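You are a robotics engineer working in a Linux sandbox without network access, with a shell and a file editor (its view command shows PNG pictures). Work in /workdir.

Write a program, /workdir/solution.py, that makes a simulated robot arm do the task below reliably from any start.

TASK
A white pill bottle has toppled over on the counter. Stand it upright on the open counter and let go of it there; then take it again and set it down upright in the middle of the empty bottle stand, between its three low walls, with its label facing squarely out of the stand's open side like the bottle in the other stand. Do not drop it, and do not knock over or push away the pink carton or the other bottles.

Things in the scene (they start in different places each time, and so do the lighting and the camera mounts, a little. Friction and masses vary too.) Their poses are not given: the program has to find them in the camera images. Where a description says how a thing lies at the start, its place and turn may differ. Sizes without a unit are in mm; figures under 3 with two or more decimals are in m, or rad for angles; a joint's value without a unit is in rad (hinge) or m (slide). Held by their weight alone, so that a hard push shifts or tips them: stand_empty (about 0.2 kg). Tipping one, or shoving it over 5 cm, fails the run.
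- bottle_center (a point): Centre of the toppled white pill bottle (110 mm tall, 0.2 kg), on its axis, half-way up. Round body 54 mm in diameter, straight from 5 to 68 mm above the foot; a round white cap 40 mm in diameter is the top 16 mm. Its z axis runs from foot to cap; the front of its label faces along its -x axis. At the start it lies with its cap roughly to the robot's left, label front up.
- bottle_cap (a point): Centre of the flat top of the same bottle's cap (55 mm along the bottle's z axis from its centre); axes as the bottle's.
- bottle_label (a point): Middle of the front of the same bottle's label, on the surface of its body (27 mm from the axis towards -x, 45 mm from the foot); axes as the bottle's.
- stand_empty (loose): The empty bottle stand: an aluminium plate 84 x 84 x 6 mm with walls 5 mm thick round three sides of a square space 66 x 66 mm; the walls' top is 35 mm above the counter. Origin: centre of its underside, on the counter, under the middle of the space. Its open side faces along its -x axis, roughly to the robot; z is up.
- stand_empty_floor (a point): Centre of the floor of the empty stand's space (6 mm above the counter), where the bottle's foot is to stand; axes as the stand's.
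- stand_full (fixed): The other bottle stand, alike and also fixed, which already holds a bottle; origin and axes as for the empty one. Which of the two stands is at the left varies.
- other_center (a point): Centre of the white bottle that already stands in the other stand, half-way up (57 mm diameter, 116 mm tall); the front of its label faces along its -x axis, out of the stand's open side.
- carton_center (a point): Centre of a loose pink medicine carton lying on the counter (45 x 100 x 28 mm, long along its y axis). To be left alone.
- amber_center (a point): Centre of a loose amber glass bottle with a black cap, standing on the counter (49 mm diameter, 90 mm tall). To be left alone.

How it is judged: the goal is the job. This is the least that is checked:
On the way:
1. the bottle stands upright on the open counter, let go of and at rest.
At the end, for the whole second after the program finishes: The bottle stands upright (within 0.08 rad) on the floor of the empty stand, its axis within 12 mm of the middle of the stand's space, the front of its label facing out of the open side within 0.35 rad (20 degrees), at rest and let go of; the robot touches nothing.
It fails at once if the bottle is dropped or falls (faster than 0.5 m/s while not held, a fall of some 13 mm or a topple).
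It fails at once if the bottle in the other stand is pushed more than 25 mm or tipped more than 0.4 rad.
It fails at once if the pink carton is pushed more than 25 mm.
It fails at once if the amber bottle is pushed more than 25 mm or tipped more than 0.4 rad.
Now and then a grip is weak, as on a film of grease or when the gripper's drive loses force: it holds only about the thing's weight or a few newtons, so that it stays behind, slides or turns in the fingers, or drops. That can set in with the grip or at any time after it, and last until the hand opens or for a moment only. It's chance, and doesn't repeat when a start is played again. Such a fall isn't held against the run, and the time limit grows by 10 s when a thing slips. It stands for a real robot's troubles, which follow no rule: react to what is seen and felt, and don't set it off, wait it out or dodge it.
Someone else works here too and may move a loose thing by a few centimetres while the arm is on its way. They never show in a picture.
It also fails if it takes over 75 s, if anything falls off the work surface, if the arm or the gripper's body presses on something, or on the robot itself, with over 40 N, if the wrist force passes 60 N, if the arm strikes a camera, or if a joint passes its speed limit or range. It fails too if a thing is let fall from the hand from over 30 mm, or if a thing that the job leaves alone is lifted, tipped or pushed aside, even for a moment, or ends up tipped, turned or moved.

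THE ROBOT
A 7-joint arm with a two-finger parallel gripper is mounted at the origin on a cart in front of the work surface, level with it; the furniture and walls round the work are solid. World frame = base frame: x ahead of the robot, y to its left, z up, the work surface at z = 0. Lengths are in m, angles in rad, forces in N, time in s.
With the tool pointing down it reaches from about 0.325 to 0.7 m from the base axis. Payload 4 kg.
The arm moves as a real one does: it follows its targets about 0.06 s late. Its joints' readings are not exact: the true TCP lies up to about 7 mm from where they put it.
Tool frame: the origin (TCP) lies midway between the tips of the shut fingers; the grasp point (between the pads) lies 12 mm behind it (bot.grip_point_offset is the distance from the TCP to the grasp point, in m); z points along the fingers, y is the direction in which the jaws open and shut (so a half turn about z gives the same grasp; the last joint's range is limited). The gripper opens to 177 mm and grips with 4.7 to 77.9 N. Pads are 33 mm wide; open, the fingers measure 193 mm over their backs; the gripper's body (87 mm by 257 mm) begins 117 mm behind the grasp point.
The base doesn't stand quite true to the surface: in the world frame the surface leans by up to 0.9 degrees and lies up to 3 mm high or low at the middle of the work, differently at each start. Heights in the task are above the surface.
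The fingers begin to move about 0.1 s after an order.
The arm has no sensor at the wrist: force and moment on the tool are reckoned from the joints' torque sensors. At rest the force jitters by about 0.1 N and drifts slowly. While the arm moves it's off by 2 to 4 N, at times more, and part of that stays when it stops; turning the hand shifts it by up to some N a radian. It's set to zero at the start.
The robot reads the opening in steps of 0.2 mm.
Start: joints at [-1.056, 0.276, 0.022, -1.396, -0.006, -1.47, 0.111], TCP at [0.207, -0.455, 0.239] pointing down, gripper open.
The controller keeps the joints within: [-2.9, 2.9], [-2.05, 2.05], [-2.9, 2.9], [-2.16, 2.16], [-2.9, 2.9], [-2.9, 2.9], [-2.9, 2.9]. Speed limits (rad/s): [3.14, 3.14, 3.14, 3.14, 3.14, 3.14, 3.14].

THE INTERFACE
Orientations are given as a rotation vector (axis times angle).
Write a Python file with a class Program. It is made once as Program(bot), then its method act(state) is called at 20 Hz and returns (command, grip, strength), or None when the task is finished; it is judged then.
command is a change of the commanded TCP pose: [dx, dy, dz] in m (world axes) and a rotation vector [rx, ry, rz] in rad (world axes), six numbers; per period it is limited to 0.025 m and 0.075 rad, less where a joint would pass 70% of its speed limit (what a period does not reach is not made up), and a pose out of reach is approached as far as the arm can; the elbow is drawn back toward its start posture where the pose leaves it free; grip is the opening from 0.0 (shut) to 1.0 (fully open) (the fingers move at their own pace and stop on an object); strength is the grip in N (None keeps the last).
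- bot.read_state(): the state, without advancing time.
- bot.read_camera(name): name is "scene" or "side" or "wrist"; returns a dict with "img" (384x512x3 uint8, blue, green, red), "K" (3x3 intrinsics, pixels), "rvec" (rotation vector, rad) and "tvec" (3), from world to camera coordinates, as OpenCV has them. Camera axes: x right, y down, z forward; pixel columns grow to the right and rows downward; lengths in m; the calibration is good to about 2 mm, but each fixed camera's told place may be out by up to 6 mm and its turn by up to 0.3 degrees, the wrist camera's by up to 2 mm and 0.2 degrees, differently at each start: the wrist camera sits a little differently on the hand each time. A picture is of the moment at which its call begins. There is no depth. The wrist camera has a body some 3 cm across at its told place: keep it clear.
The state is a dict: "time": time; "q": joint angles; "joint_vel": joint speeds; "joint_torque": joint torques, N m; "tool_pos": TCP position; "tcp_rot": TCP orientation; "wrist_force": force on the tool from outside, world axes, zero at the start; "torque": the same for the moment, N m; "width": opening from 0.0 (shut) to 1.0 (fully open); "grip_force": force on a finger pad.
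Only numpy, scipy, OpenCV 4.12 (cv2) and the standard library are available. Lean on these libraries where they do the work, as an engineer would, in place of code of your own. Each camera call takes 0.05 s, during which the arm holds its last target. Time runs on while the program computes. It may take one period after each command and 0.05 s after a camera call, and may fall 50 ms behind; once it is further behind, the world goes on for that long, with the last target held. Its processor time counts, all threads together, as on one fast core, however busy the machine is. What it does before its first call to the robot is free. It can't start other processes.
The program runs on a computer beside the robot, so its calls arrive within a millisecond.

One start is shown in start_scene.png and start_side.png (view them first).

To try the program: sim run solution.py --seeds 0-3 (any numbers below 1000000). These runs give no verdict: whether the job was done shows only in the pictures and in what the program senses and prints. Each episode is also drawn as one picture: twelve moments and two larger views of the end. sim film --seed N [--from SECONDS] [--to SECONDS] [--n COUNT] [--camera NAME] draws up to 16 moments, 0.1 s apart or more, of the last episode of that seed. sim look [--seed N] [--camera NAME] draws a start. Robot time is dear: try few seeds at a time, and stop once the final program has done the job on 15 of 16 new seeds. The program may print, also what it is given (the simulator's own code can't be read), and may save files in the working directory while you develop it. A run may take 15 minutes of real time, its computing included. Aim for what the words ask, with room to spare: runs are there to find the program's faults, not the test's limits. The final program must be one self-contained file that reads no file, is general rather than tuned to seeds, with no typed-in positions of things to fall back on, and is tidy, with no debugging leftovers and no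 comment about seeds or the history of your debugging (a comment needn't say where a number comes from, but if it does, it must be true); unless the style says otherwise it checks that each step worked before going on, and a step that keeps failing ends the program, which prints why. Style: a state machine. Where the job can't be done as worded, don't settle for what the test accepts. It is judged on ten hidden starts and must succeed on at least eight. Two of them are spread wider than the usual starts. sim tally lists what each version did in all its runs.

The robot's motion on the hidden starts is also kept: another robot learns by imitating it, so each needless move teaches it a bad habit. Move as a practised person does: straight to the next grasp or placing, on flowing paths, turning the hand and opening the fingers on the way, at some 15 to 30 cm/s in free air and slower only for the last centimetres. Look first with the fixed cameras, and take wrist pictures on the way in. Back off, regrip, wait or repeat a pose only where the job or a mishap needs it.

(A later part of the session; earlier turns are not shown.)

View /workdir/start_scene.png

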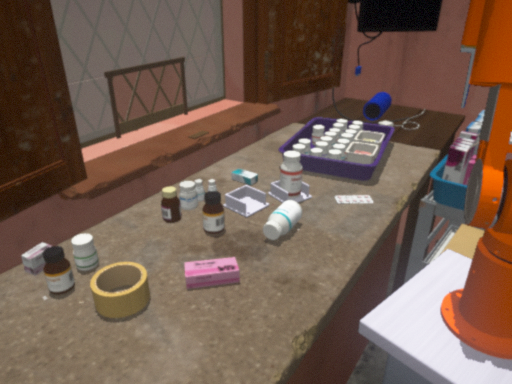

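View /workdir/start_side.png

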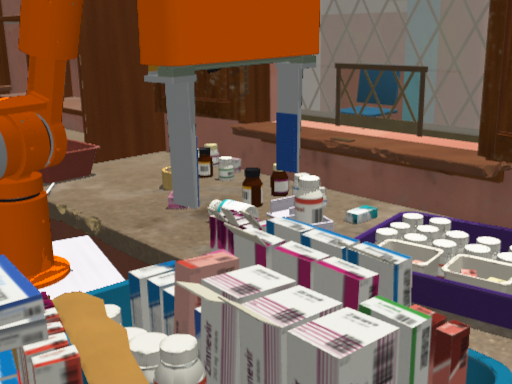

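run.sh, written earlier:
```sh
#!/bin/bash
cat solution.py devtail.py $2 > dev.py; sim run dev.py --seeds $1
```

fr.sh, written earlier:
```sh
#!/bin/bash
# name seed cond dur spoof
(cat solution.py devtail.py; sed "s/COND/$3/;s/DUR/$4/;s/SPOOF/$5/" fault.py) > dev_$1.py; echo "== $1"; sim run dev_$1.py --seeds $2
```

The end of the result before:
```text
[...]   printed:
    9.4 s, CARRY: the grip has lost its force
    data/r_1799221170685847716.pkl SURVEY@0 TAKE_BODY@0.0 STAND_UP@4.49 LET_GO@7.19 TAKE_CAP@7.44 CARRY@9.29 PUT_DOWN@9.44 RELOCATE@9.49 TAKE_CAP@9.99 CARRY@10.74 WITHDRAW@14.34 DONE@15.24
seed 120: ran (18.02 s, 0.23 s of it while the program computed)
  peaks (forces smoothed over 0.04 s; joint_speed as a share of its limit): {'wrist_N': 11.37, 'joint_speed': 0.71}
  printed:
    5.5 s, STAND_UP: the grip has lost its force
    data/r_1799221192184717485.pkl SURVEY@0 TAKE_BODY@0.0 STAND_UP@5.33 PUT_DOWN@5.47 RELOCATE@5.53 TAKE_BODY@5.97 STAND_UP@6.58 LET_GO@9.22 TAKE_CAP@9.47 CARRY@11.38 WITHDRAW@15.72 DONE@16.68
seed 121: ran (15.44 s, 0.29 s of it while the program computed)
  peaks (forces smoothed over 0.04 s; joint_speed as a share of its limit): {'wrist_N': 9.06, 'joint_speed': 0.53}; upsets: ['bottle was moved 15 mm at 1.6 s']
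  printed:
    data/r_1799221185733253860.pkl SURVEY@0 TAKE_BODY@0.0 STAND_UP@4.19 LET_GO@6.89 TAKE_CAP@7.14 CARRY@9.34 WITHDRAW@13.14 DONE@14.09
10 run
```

```bash
cd /workdir; cat solution.py | sed -n 1,640p
```

```bash
cd /workdir; cat solution.py | sed -n 641,1300p
```

```bash
cd /workdir; cat an.py devtail.py run.sh fr.sh t16.py; ls -t data | head -15
```

```text
"""Stand a toppled pill bottle up, let go, take it by the cap and set it in the empty stand, label out.

The scene camera gives the layout; wrist pictures taken on the way refine it and watch the bottle in the hand.
The hand's poses are five numbers: the grasp point, a yaw, and a tilt that swings the fingers from straight
down towards that yaw.  The jaws always close horizontally.
"""
import itertools
from collections import deque, namedtuple
from enum import Enum, auto

import cv2
import numpy as np
from scipy import ndimage
from scipy.spatial.transform import Rotation

cv2.setNumThreads(1)

# ------------------------------------------------------------------------------------------------ geometry

UP = np.array([0.0, 0.0, 1.0])


def pose(position=(0, 0, 0), yaw=0.0, pitch=0.0):
    """4x4 transform: pitched about y, then turned about z, then shifted."""
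    matrix = np.eye(4)
    matrix[:3, :3] = Rotation.from_euler("yz", [pitch, yaw]).as_matrix()
    matrix[:3, 3] = position
    return matrix


def apply(transform, points):
    return points @ transform[:3, :3].T + transform[:3, 3]


def heading(vector):
    return np.arctan2(vector[1], vector[0])


def wrap(angle):
    return (angle + np.pi) % (2 * np.pi) - np.pi


def unit(vectors):
    return vectors / (np.linalg.norm(vectors, axis=-1, keepdims=True) + 1e-9)


def lattice(xs, ys, zs):
    return np.stack(np.meshgrid(xs, ys, zs, indexing="ij"), -1).reshape(-1, 3).astype(float)


def lathe(profile, count=36):
    """Points of a body of revolution from (height, radius) pairs."""
    turn = np.linspace(0, 2 * np.pi, count, endpoint=False)
    return np.vstack([np.c_[r * np.cos(turn), r * np.sin(turn), np.full(count, h)] for h, r in profile])


def gap_between(first, second):
    """How far apart two poses of the bottle put its foot or its cap."""
    ends = np.outer([0, BOTTLE_HEIGHT], UP)
    return np.linalg.norm(apply(first, ends) - apply(second, ends), axis=1).max()


# --------------------------------------------------------------------------------------- shapes of things

Band = namedtuple("Band", "colour radius heights")


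class Shape:
    """A solid made of convex parts, with or without a coloured band round its z axis."""

    def __init__(self, parts, band=None):
        self.parts, self.band = parts, band
        self.points = np.vstack(parts)
        self.middle = (self.points.min(0) + self.points.max(0)) / 2


BOTTLE_HEIGHT, BOTTLE_RADIUS, CAP_RADIUS = 0.110, 0.027, 0.020
LABEL_RADIUS = 0.0276            # the body as it shows in pictures
BOTTLE = Shape([lathe([(0, 0.0250), (0.003, 0.0272), (0.008, LABEL_RADIUS), (0.073, LABEL_RADIUS),
                       (0.079, 0.0250), (0.091, 0.0180)]),
                lathe([(0.090, 0.0180), (0.093, 0.0206), (0.1085, 0.0206), (0.110, 0.0195)])],
               Band("teal", LABEL_RADIUS, (0.0648, 0.0728)))
BOTTLE_HULL = lathe([(0.002, 0.027), (0.025, 0.027), (0.05, 0.027), (0.073, 0.027), (0.11, 0.02)], 12)

STAND_FLOOR, STAND_TOP = 0.006, 0.035
STAND = Shape([lattice((-0.042, 0.042), (-0.042, 0.042), (0, STAND_FLOOR)),
               lattice((0.033, 0.038), (-0.038, 0.038), (STAND_FLOOR, STAND_TOP)),
               lattice((-0.033, 0.038), (0.033, 0.038), (STAND_FLOOR, STAND_TOP)),
               lattice((-0.033, 0.038), (-0.038, -0.033), (STAND_FLOOR, STAND_TOP))])
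FULL_STAND = Shape(STAND.parts + [lathe([(0.006, 0.029), (0.083, 0.029), (0.103, 0.019)], 24),
                                  lathe([(0.103, 0.0215), (0.122, 0.0215)], 24)],
                   Band("crimson", 0.029, (0.075, 0.083)))
FILLED_STAND = Shape(STAND.parts + [part + STAND_FLOOR * UP for part in BOTTLE.parts],
                     BOTTLE.band._replace(heights=tuple(h + STAND_FLOOR for h in BOTTLE.band.heights)))

# The teal print on the label, which tells how the bottle is turned: the heights that it covers, its ends in degrees
# round the bottle from the label's front, and a tealness that counts as printed.
Print = namedtuple("Print", "heights ends tealness")
LABEL_PRINTS = (Print((0.0665, 0.071), (-150, 150), 0.12),       # the band, which leaves a gap at the back
                Print((0.048, 0.057), (-40, 63), 0.025))         # the name
LABEL_PLAIN = (0.039, 0.044)     # heights with no teal


def lying_pose(middle, yaw):
    """The bottle on its side, cap towards `yaw`, label up."""
    where = pose(yaw=yaw, pitch=np.pi / 2)
    where[:3, 3] = [middle[0], middle[1], BOTTLE_RADIUS] - BOTTLE_HEIGHT / 2 * where[:3, 2]
    return where


def is_upright(bottle):
    return bottle[2, 2] > 0.7


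def underside(bottle):
    return apply(bottle, BOTTLE_HULL)[:, 2].min() - 0.002 * abs(bottle[2, 2])


# ------------------------------------------------------------------------------------------------- the arm

PERIOD = 0.05
START_TCP = np.array([0.207, -0.455, 0.239])
FULL_OPENING = 0.177
FINGER_HALF_WIDTH, FINGER_THICKNESS, FINGER_LENGTH, TIP = 0.0165, 0.008, 0.117, 0.0115
SHOULDER_HEIGHT, UPPER_ARM, FOREARM, WRIST_OFFSET, WRIST_TO_GRASP = 0.234, 0.449, 0.375, 0.053, 0.377
WRIST_CAMERA = np.array([0.073, -0.007, -0.213])
TURN_RATES = np.array([1.35, 1.05])      # of yaw and tilt

Waypoint = namedtuple("Waypoint", "hand speed")


def hand_axes(hands):
    """Rotation matrices for an array of hand poses."""
    yaw, tilt = hands[..., 3], hands[..., 4]
    x = np.stack([np.cos(yaw) * np.cos(tilt), np.sin(yaw) * np.cos(tilt), np.sin(tilt)], -1)
    z = np.stack([np.cos(yaw) * np.sin(tilt), np.sin(yaw) * np.sin(tilt), -np.cos(tilt)], -1)
    return np.stack([x, np.cross(z, x), z], -1)


def hand_frame(hand):
    frame = np.eye(4)
    frame[:3, :3], frame[:3, 3] = hand_axes(hand), hand[:3]
    return frame


def shifted(hand, offset):
    return hand + np.r_[offset, 0, 0]


def between(hands, count=3):
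    """Poses along the straight legs through a list of hand poses, the first left out."""
    return np.vstack([np.linspace(a, b, count + 1)[1:] for a, b in zip(hands, hands[1:])])


def reachable(hands, elbow_limit=2.23):
    """Whether each hand pose keeps the elbow, wrist and last joint within range.

    The elbow's bend is reckoned for an upright elbow.  It may be a little over the joint's range, which the
    controller makes up for by swinging the elbow aside.
    """
    axes = hand_axes(hands)
    jaws, fingers = axes[..., 1], axes[..., 2]
    hinge = np.zeros_like(fingers)
    for _ in range(4):
        wrist = hands[:, :3] - WRIST_TO_GRASP * fingers + WRIST_OFFSET * hinge - SHOULDER_HEIGHT * UP
        out = np.hypot(wrist[:, 0], wrist[:, 1])
        elbow = np.arccos(np.clip((out ** 2 + wrist[:, 2] ** 2 - UPPER_ARM ** 2 - FOREARM ** 2)
                                  / (2 * UPPER_ARM * FOREARM), -1, 1))
        slope = np.arctan2(out, wrist[:, 2]) + elbow - np.arctan2(FOREARM * np.sin(elbow),
                                                                 UPPER_ARM + FOREARM * np.cos(elbow))
        forearm = np.c_[wrist[:, :2] * (np.sin(slope) / out)[:, None], np.cos(slope)]
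        hinge = unit(np.cross(forearm, fingers))
    bend = np.arccos(np.clip(np.sum(forearm * fingers, 1), -1, 1))
    spin = np.arctan2(np.sum(jaws * np.cross(hinge, fingers), 1), -np.sum(jaws * hinge, 1))
    unwound = np.abs(spin + hands[:, 3] - np.arctan2(wrist[:, 1], wrist[:, 0])) < 2.0
    return (elbow > 0.4) & (elbow < elbow_limit) & (bend > 0.35) & (np.abs(spin) < 2.72) & unwound


def hand_shape(opening):
    """The fingers and the gripper's body, as they hide things from a camera."""
    inner, outer = opening / 2, opening / 2 + FINGER_THICKNESS + 0.001
    across = (-FINGER_HALF_WIDTH, FINGER_HALF_WIDTH)
    return Shape([lattice(across, (side * inner, side * outer), (-FINGER_LENGTH, TIP)) for side in (-1, 1)]
                 + [lattice((-0.03, 0.016), (-0.13, 0.13), (-0.2, -FINGER_LENGTH))])


def hand_hull(opening):
    """Points on the hand, in its own frame, and the room that each should have."""
    back = opening / 2 + FINGER_THICKNESS
    groups = [(lattice(np.linspace(-1, 1, 3) * FINGER_HALF_WIDTH, (-back, back),
                       (TIP, 0, -0.02, -0.05, -0.08)), 0.004),
              (lattice((-0.028, 0, 0.028), np.linspace(-0.129, 0.129, 11), (-FINGER_LENGTH,)), 0.016),
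              (lattice((-0.028, 0.028), np.linspace(-0.129, 0.129, 7), (-0.155, -0.195, -0.235)), 0.02),
              (lattice((-0.062,), (-0.03, 0, 0.03), (-FINGER_LENGTH, -0.16)), 0.014),
              (WRIST_CAMERA[None], 0.04),
              (lattice((0,), (0,), (-0.29, -WRIST_TO_GRASP)), 0.075)]
    return np.vstack([points for points, _ in groups]), np.hstack([[room] * len(points) for points, room in groups])


class Arm:
    """Turns waypoints into smooth commands: a goal runs along straight legs, and the hand follows its average."""

    WEIGHTS = np.hanning(11)[1:-1] / np.hanning(11).sum()

    def __init__(self, state):
        self.forces = deque(maxlen=8)
        self.feel(state)
        self.opening, self.strength = self.width, None
        self.resynchronise()
        if np.linalg.norm(self.sent_position - START_TCP) < 0.01:      # the arm sags below its first target
            self.sent_position = START_TCP.copy()
        axes = self.frame[:3, :3]
        self.target = np.r_[self.sent_position - TIP * axes[:, 2], heading(axes[:, 0]), np.arcsin(axes[2, 0])]
        self.halt()

    def feel(self, state):
        self.time, self.width, self.squeeze = state["time"], state["width"] * FULL_OPENING, state["grip_force"]
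        self.forces.append(np.array(state["wrist_force"]))
        self.frame = self.frame_of(state)

    @staticmethod
    def frame_of(state):
        frame = np.eye(4)
        frame[:3, :3] = Rotation.from_rotvec(state["tcp_rot"]).as_matrix()
        frame[:3, 3] = state["tool_pos"] - TIP * frame[:3, 2]
        return frame

    @property
    def jolt(self):
        """The force on the hand beyond what it was a moment ago, which takes out the reading's slow error."""
        return self.forces[-1] - np.median(list(self.forces)[:4], axis=0)

    def resynchronise(self):
        """Take the measured pose for the commanded one, so that the next commands make up what was missed."""
        self.sent_position, self.sent_axes = apply(self.frame, TIP * UP), self.frame[:3, :3]

    def halt(self, offset=(0, 0, 0)):
        self.target = self.goal = shifted(self.target, offset)
        self.trail = deque([self.goal] * len(self.WEIGHTS), maxlen=len(self.WEIGHTS))

    def advance(self, route, leg):
        """Run the goal on for a period, starting on a given leg; return the leg that it is then on."""
        time_left = PERIOD
        while True:
            hand, speed = route[min(leg, len(route) - 1)]
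            way = hand - self.goal
            needed = max(np.linalg.norm(way[:3]) / speed, np.linalg.norm(way[3:] / TURN_RATES))
            if needed > time_left:
                self.goal = self.goal + way * time_left / needed
                return leg
            self.goal, time_left, leg = hand, time_left - needed, leg + 1
            if leg >= len(route):
                return len(route)

    @property
    def at_goal(self):
        return np.linalg.norm((self.target - self.goal) * [1, 1, 1, 0.1, 0.1]) < 0.001

    def command(self):
        self.trail.append(self.goal)
        self.target = self.WEIGHTS @ np.array(self.trail)
        axes = hand_axes(self.target)
        shift = self.target[:3] + TIP * axes[:, 2] - self.sent_position
        turn = Rotation.from_matrix(axes @ self.sent_axes.T).as_rotvec()
        share = 1 / max(1, np.linalg.norm(shift) / 0.024, np.linalg.norm(turn) / 0.072)
        self.sent_position = self.sent_position + share * shift
        self.sent_axes = Rotation.from_rotvec(share * turn).as_matrix() @ self.sent_axes
        return share * np.r_[shift, turn], self.opening / FULL_OPENING, self.strength


class Move:
    """A passage along a route that is worked out afresh each period, and so follows what is seen on the way."""

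    def __init__(self, arm, route):
        self.arm, self.route, self.leg, self.waited = arm, route, 0, 0

    def under_way(self):
        route = self.route()
        self.leg = self.arm.advance(route, self.leg)
        if self.leg < len(route) or not self.arm.at_goal:
            return True
        self.waited += 1
        if self.waited == 6:
            self.arm.resynchronise()
        return self.waited < 16 and np.linalg.norm(self.arm.frame[:3, 3] - self.arm.goal[:3]) > 0.004


# -------------------------------------------------------------------------------------------------- seeing

FREE, FIXED = 1e3, 1e-5          # spreads of a pose coordinate that a fit may choose freely, or not change
FROM_AFAR = (FREE, FREE, 0.001, FIXED, FIXED, FREE)
FROM_NEAR = (FREE, FREE, 0.002, FIXED, FIXED, FREE)
LEANING = (FREE, FREE, 0.002, 0.1, 0.1, FIXED)
IN_HAND = (0.01, 0.002, 0.01, 0.005, 0.1, 0.005)


def sample(image, pixels, method=cv2.INTER_LINEAR):
    """Look an image up at an (n, m, 2) array of pixels; zero outside it."""
    return cv2.remap(image, np.clip(pixels, -100, 1000).astype(np.float32), None, method)


class View:
    """One calibrated picture, its pixels classed by colour ratios, which shadows leave alone."""

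    def __init__(self, shot, hand, opening):
        self.hand = hand
        self.K = np.asarray(shot["K"], float)
        self.R = Rotation.from_rotvec(np.ravel(shot["rvec"])).as_matrix()
        self.t = np.ravel(shot["tvec"])
        self.eye = -self.R.T @ self.t
        blue, green, self.red = cv2.split(cv2.GaussianBlur(shot["img"].astype(np.float32), (3, 3), 0.7))
        log_blue, log_green, log_red = (cv2.log(channel + 4) for channel in (blue, green, self.red))
        warmth, tint = log_red - log_blue, log_green - (log_red + log_blue) / 2
        w, t = warmth[::4, ::4], tint[::4, ::4]
        brown = (w > 0.2) & (w < 0.6) & (t > -0.02) & (t < 0.08)
        counter_warmth, counter_tint = (np.median(w[brown]), np.median(t[brown])) if brown.any() else (0.35, 0.03)
        warmth -= counter_warmth
        tint -= counter_tint
        self.counter = ((warmth > -0.14) & (warmth < 0.25) & (np.abs(tint) < 0.06)).astype(np.float32)
        self.white = ((warmth <= -0.14) & (warmth > -0.6) & (np.abs(tint) < 0.09)).astype(np.float32)
        self.paleness = blue - np.float32(np.exp(-counter_warmth)) * self.red      # zero on the counter
        self.colour = {"teal": ((tint - warmth / 2 > 0.3) & (tint + warmth / 2 > -0.28)).astype(np.float32),
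                       "crimson": ((warmth / 2 - tint > 0.15) & (tint + warmth / 2 < 0.05)
                                   & (warmth > 0)).astype(np.float32)}
        self.vividness = {"teal": green - self.red, "crimson": self.red - green}
        self.clear = np.ones(self.red.shape, np.uint8)
        self.paint(self.clear, hand_shape(opening), hand, 0, grow=3)

    def project(self, points):
        image = (points @ self.R.T + self.t) @ self.K.T
        return image[..., :2] / np.maximum(image[..., 2:], 1e-3)

    def at_height(self, pixel, height):
< truncated lines 334-373 >
...s - ends[side]) / np.diff(ends)[side])[:, None]
            points.append(corners[side] * (1 - share) + np.roll(corners, -1, 0)[side] * share)
            normals.append(outward[side])
            hulls.append((outward, np.sum(pixels * outward, 1)))
        points, normals = np.vstack(points), np.vstack(normals)
        beyond = self.project(points) + 1.5 * normals
        outside = np.all([(beyond @ outward.T - limits).max(1) > 0 for outward, limits in hulls], axis=0)
        return points[outside], normals[outside]

    def ring(self, where, radius, height):
        """World points round the near side of a bottle, with the normals in the picture that point to its cap."""
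        local = lathe([(height, radius)])
        radial = unit(local * [1, 1, 0]) @ where[:3, :3].T
        points = apply(where, local)
        near = np.sum(radial * unit(self.eye - points), 1) > 0.25
        points, radial = points[near], radial[near]
        pixels = self.project(points)
        along = self.project(points + 0.001 * np.cross(where[:3, 2], radial)) - pixels
        return points, unit(along[:, ::-1] * [1, -1])

    def band_shown(self, shape, where):
        """The share of the near side of a shape's band that has its colour in the picture."""
        points = self.ring(where, shape.band.radius, np.mean(shape.band.heights))[0]
        return sample(self.colour[shape.band.colour], self.project(points)[None]).mean() if len(points) else 0.0


def find_edges(pixels, normals, inner, strength, mask, reach):
    """Offsets along the normals to where the class `inner` ends and `strength` falls; NaN where it does not."""
    offsets = np.arange(-reach - 3, reach + 4)
    line = pixels[:, None] + offsets[None, :, None] * normals[:, None]
    side = normals[:, None, ::-1] * [1, -1]
    inside = sample(inner, line)
    level = sum(sample(strength, line + shift * side) for shift in (-1, 0, 1))
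    slope = level[:, 2:-4] - level[:, 4:-2]
    step = (inside[:, :-6] + inside[:, 1:-5] - inside[:, 6:] - inside[:, 5:-1]) / 2
    merit = slope * (step > 0.45) * sample(mask, line[:, 3:-3]) / (1 + (offsets[3:-3] / reach) ** 2)
    rows, best = np.arange(len(pixels)), np.argmax(merit[:, 1:-1], 1) + 1
    before, peak, after = (slope[rows, best + k] for k in (-1, 0, 1))
    fine = np.clip(0.5 * (after - before) / np.maximum(2 * peak - before - after, 1e-3), -1, 1)
    return np.where(merit[rows, best] > 4, best - reach + fine, np.nan)


class Fit:
    """A shape's pose, refined on the edges in a picture.

    `spread` says how far it may go from the guess: three shifts, then three turns, along `axes`.
    `support` is the share of its visible edges that were found, `conflict` the share of its outline that has
    bare counter inside, and `seen` the share of its outline that is visible.
    """

    def __init__(self, view, shape, guess, spread, mask, axes=np.eye(3), reaches=(7, 4, 3)):
        self.pose, self.support, self.conflict, self.seen = guess, 0.0, 0.0, 0.0
        basis = np.kron(np.eye(2), axes)
        prior = basis @ np.diag(np.asarray(spread, float) ** -2) @ basis.T
        if shape is BOTTLE:          # its outline says nothing about its turn about its own axis
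            prior[3:, 3:] += np.outer(guess[:3, 2], guess[:3, 2]) / FIXED ** 2
        moved = np.zeros(6)
        for reach in reaches:
            points, normals, gaps = self.measure(view, shape, mask, reach)
            found = np.isfinite(gaps)
            if found.sum() < 8:
                self.support = 0.0
                return
            points, normals, gaps = points[found], normals[found], gaps[found]
            centre, pixels = apply(self.pose, shape.middle), view.project(points)
            slide = np.stack([np.sum((view.project(points + 1e-4 * axis) - pixels) * normals, 1) / 1e-4
                              for axis in np.eye(3)], 1)
            jacobian = np.c_[slide, np.cross(points - centre, slide)]
            change = np.zeros(6)
            for tolerance in np.geomspace(reach, max(reach / 5, 0.7), 5):
                weighted = jacobian.T * 0.5 / (1 + ((gaps - jacobian @ change) / tolerance) ** 2) ** 2
                change = np.linalg.solve(weighted @ jacobian + prior, weighted @ gaps - prior @ moved)
            moved += change
            step = np.eye(4)
            step[:3, :3] = Rotation.from_rotvec(change[3:]).as_matrix()
            step[:3, 3] = centre + change[:3] - step[:3, :3] @ centre
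            self.pose = step @ self.pose
            self.support = np.sum(np.abs(gaps - jacobian @ change) < 1.3) / len(found)

    def measure(self, view, shape, mask, reach):
        """The visible points of the outline and of the band's edges, their normals, and the gaps to the picture."""
        edges = [(*view.outline(shape, self.pose), 1 - view.counter, view.paleness, mask)]
        if shape.band:
            for height, sign in zip(shape.band.heights, (-1, 1)):
                points, normals = view.ring(self.pose, shape.band.radius, height)
                edges.append((points, sign * normals, view.colour[shape.band.colour],
                              view.vividness[shape.band.colour], view.clear))
        measured = [(np.zeros((0, 3)), np.zeros((0, 2)), np.zeros(0))]
        for index, (points, normals, inner, strength, usable) in enumerate(edges):
            pixels = view.project(points)
            visible = sample(usable, pixels[None])[0] > 0 if len(points) else np.zeros(0, bool)
            if not visible.any():
                continue
            points, normals, pixels = points[visible], normals[visible], pixels[visible]
            if index == 0:
                self.seen, self.conflict = visible.mean(), sample(view.counter, (pixels - 3 * normals)[None]).mean()
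            measured.append((points, normals, find_edges(pixels, normals, inner, strength, usable, reach)))
        return [np.concatenate(column) for column in zip(*measured)]

    @property
    def merit(self):
        return (self.support - 2 * self.conflict) * min(1.0, 0.5 + self.seen)

    @property
    def good(self):
        return self.support > 0.5 and self.conflict < 0.08 and self.seen > 0.25


def search(view, shape, guesses, radius, mask, keep):
    """Slide each guess about by up to `radius`; return the few that best match the picture's colours."""
    band = view.colour[shape.band.colour] * mask if shape.band else 0
    inside, outside = (0.4 * np.maximum(view.white, band) - view.counter) * mask, view.counter * mask
    results = []
    for guess in guesses:
        centre = apply(guess, shape.middle)
        scale = view.scale(centre)
        points, normals = view.outline(shape, guess, step=0.008)
        if len(points) < 8:
            continue
        pixels, inset = view.project(points), max(1.5, 0.003 * scale) * normals
        stride = max(1, round(0.003 * scale), round(radius * scale / 14))
        span = np.arange(-round(radius * scale / stride), round(radius * scale / stride) + 1) * stride
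        shifts = np.stack(np.meshgrid(span, span), -1).reshape(-1, 2).astype(np.float32)

        def slid(layer, spots):
            return sample(layer, spots[:, None].astype(np.float32) + shifts, cv2.INTER_NEAREST)

        within = slid(inside, pixels - inset)
        score = np.mean(within + (within > 0) * slid(outside, pixels + inset), 0)
        if shape.band:
            ring = view.ring(guess, shape.band.radius, np.mean(shape.band.heights))[0]
            if len(ring):
                score += 0.6 * slid(band, view.project(ring)).mean(0)
        best = np.argmax(score)
        shift = view.at_height(view.project(centre) + shifts[best], centre[2]) - centre
        results.append((score[best], pose(shift) @ guess))
    return [where for _, where in sorted(results, key=lambda result: -result[0])[:keep]]


def best_fit(view, shape, guesses, radius, spread, mask, keep=3, axes=np.eye(3)):
    fits = [Fit(view, shape, guess, spread, mask, axes) for guess in search(view, shape, guesses, radius, mask, keep)]
    return max(fits, key=lambda fit: fit.merit, default=None)


def track(view, shape, last, mask):
    """The pose of a thing that was at `last` and may have been moved by some centimetres; None if not seen."""
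    if view.shown(shape, last, view.clear) < 0.3:
        return None
    fit = Fit(view, shape, last, FROM_NEAR, mask)
    if fit.merit < 0.7:
        centre = pose(apply(last, shape.middle))
        turns = (0,) if shape is BOTTLE and is_upright(last) else (-0.25, 0, 0.25)
        guesses = [centre @ pose(yaw=turn) @ np.linalg.inv(centre) @ last for turn in turns]
        wider = best_fit(view, shape, guesses, 0.05, FROM_NEAR, mask, keep=1)
        if wider and wider.merit > fit.merit + 0.05:
            fit = wider
    return fit.pose if fit.good else None


def blobs(view, colour, height, mask):
    """Where in the arm's reach the larger patches of a colour are, if they are at a given height."""
    _, _, stats, centres = cv2.connectedComponentsWithStats((view.colour[colour] * mask).astype(np.uint8))
    sizes = stats[1:, cv2.CC_STAT_AREA]
    spots = [view.at_height(centres[1 + i], height) for i in np.argsort(-sizes)[:60] if sizes[i] >= 10]
    return [spot for spot in spots if spot[0] > 0.25 and np.hypot(spot[0], spot[1]) < 0.75]


def find_bottle(view, mask, spread):
    """The bottle's pose, lying or standing, found by its teal band; None if it is not seen."""
    guesses = []
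    for spot in blobs(view, "teal", 0.045, mask)[:4]:
        guesses += [lying_pose(spot - 0.012 * np.array([np.cos(yaw), np.sin(yaw), 0]), yaw)
                    for yaw in np.radians(np.arange(0, 360, 20))]
        guesses.append(pose(view.at_height(view.project(spot), 0.065) * [1, 1, 0]))
    fit = best_fit(view, BOTTLE, guesses, 0.035, spread, mask, keep=4)
    return fit.pose if fit and fit.merit > 0.4 and fit.conflict < 0.1 else None


STAND_YAWS = np.radians([-25, 0, 25])


def find_full_stand(view, mask):
    """The full stand's pose, found by the crimson band of its bottle; None if it is not seen."""
    guesses = [pose(spot * [1, 1, 0], yaw) for spot in blobs(view, "crimson", 0.075, mask)[:7] for yaw in STAND_YAWS]
    fit = best_fit(view, FULL_STAND, guesses, 0.04, FROM_AFAR, mask)
    return fit.pose if fit and fit.merit > 0.25 and view.band_shown(FULL_STAND, fit.pose) > 0.4 else None


def find_empty_stand(view, mask, spread):
    """The empty stand's pose, looked for all over the arm's reach; None if it is not seen."""
    spots = [spot for spot in lattice((0.46, 0.58), np.arange(-0.24, 0.25, 0.12), (0,))
             if view.shown(STAND, pose(spot), view.clear) > 0.1]
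    fit = best_fit(view, STAND, [pose(spot, yaw) for spot in spots for yaw in STAND_YAWS], 0.07, spread, mask, keep=4)
    return facing_robot(fit.pose) if fit and fit.good and fit.merit > 0.55 else None


def facing_robot(stand):
    """The stand's outline is nearly square: of its four quarter turns, the one that is open towards the robot."""
    return pose(stand[:3, 3], wrap(4 * heading(stand[:3, 0])) / 4)


def read_label(view, bottle, mask):
    """The bottle's pose, turned about its axis to match the label in the picture; unchanged if that is unclear."""
    degrees = np.arange(-180, 180, 2)
    radial = np.c_[-np.cos(np.radians(degrees)), -np.sin(np.radians(degrees)), 0 * degrees]
    sight = apply(np.linalg.inv(bottle), view.eye) - LABEL_RADIUS * radial - BOTTLE.middle
    legible = (np.sum(radial * unit(sight * [1, 1, 0]), 1) > 0.35) & (np.sum(radial * unit(sight), 1) > 0.22)
    rows = []
    for heights in [LABEL_PLAIN] + [item.heights for item in LABEL_PRINTS]:
        pixels = view.project(apply(bottle, LABEL_RADIUS * radial + np.linspace(*heights, 8)[:, None, None] * UP))
        legible &= sample(mask, pixels).all(0)
        if heights is LABEL_PLAIN:
            legible &= sample(view.white, pixels).mean(0) > 0.5
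        excess = sample(view.vividness["teal"], pixels)
        rows.append(np.mean(excess / (excess + 2 * sample(view.red, pixels) + 8), 0))
    if legible.sum() < 35:
        return bottle
    from_front = (degrees[legible] - degrees[:, None] + 180) % 360 - 180
    misfit = sum(np.sum((np.clip((row - rows[0])[legible] / item.tealness, 0, 1)
                         - ((from_front >= item.ends[0]) & (from_front <= item.ends[1]))) ** 2, 1)
                 for row, item in zip(rows[1:], LABEL_PRINTS))
    turn = np.radians(degrees[np.argmin(misfit)])
    rivals = wrap(np.radians(degrees[misfit < misfit.min() + 0.7]) - turn)
    if misfit.min() > 0.08 * legible.sum() or np.ptp(rivals) > 0.3:
        return bottle
    return bottle @ pose(yaw=turn + rivals.mean())


# ------------------------------------------------------------------------------------------------ planning

class Scenery:
    """What is on the counter: the two stands as models, the rest as the space that no picture saw through."""

    CELL = np.array([0.01, 0.01, 0.024])
    CORNER = np.array([0.1, -0.6, 0.0])
    COUNT = (75, 120, 10)
    CLUTTER_TOP = 0.09           # of what stands on the counter: the amber bottle's height
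    OWN_GROUND = 0.35            # radius round the robot's base in which nothing stands above the counter

    def __init__(self):
        self.stand = self.full_stand = None
        self.level = 0.0
        self.cells = (self.CORNER + lattice(*map(np.arange, self.COUNT)) * self.CELL).reshape(*self.COUNT, 3)
        self.empty = np.zeros(self.COUNT, bool)
        self.bare_room = self.clutter_room = None

    def carve(self, view, bottle):
        """Mark as empty what a picture sees the counter through, and the space that the modelled things take."""
        through = cv2.morphologyEx(view.counter.astype(np.uint8), cv2.MORPH_CLOSE, np.ones((3, 3), np.uint8))
        through = cv2.erode(through, np.ones((3, 3), np.uint8))
        for shape, where in ((BOTTLE, bottle), (STAND, self.stand), (FULL_STAND, self.full_stand)):
            if where is not None:
                view.paint(through, shape, where, 1, grow=5)
        pixels = view.project(self.cells).reshape(self.COUNT[0], -1, 2)
        self.empty |= sample(through * view.clear, pixels, cv2.INTER_NEAREST).reshape(self.COUNT) > 0
        self.clutter_room = None

    def survey(self):
        if self.clutter_room is None:
            solid = np.logical_and.accumulate(~self.empty, axis=2)
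            solid[np.linalg.norm(self.cells[..., :2], axis=-1) < self.OWN_GROUND] = False
            bare = ndimage.binary_closing(ndimage.binary_opening(self.empty[..., 0]))
            counter = cv2.fillConvexPoly(np.zeros(bare.shape, np.uint8), cv2.convexHull(np.argwhere(bare)[:, ::-1]), 1)
            solid[(counter[..., None] > 0) & (self.cells[..., 2] > self.CLUTTER_TOP + self.CELL[2] / 2)] = False
            solid[..., 0] = solid[..., -2:] = False
            self.clutter_room = ndimage.distance_transform_edt(~solid, self.CELL) - 0.006
            self.bare_room = ndimage.distance_transform_edt(bare, self.CELL[:2])
```

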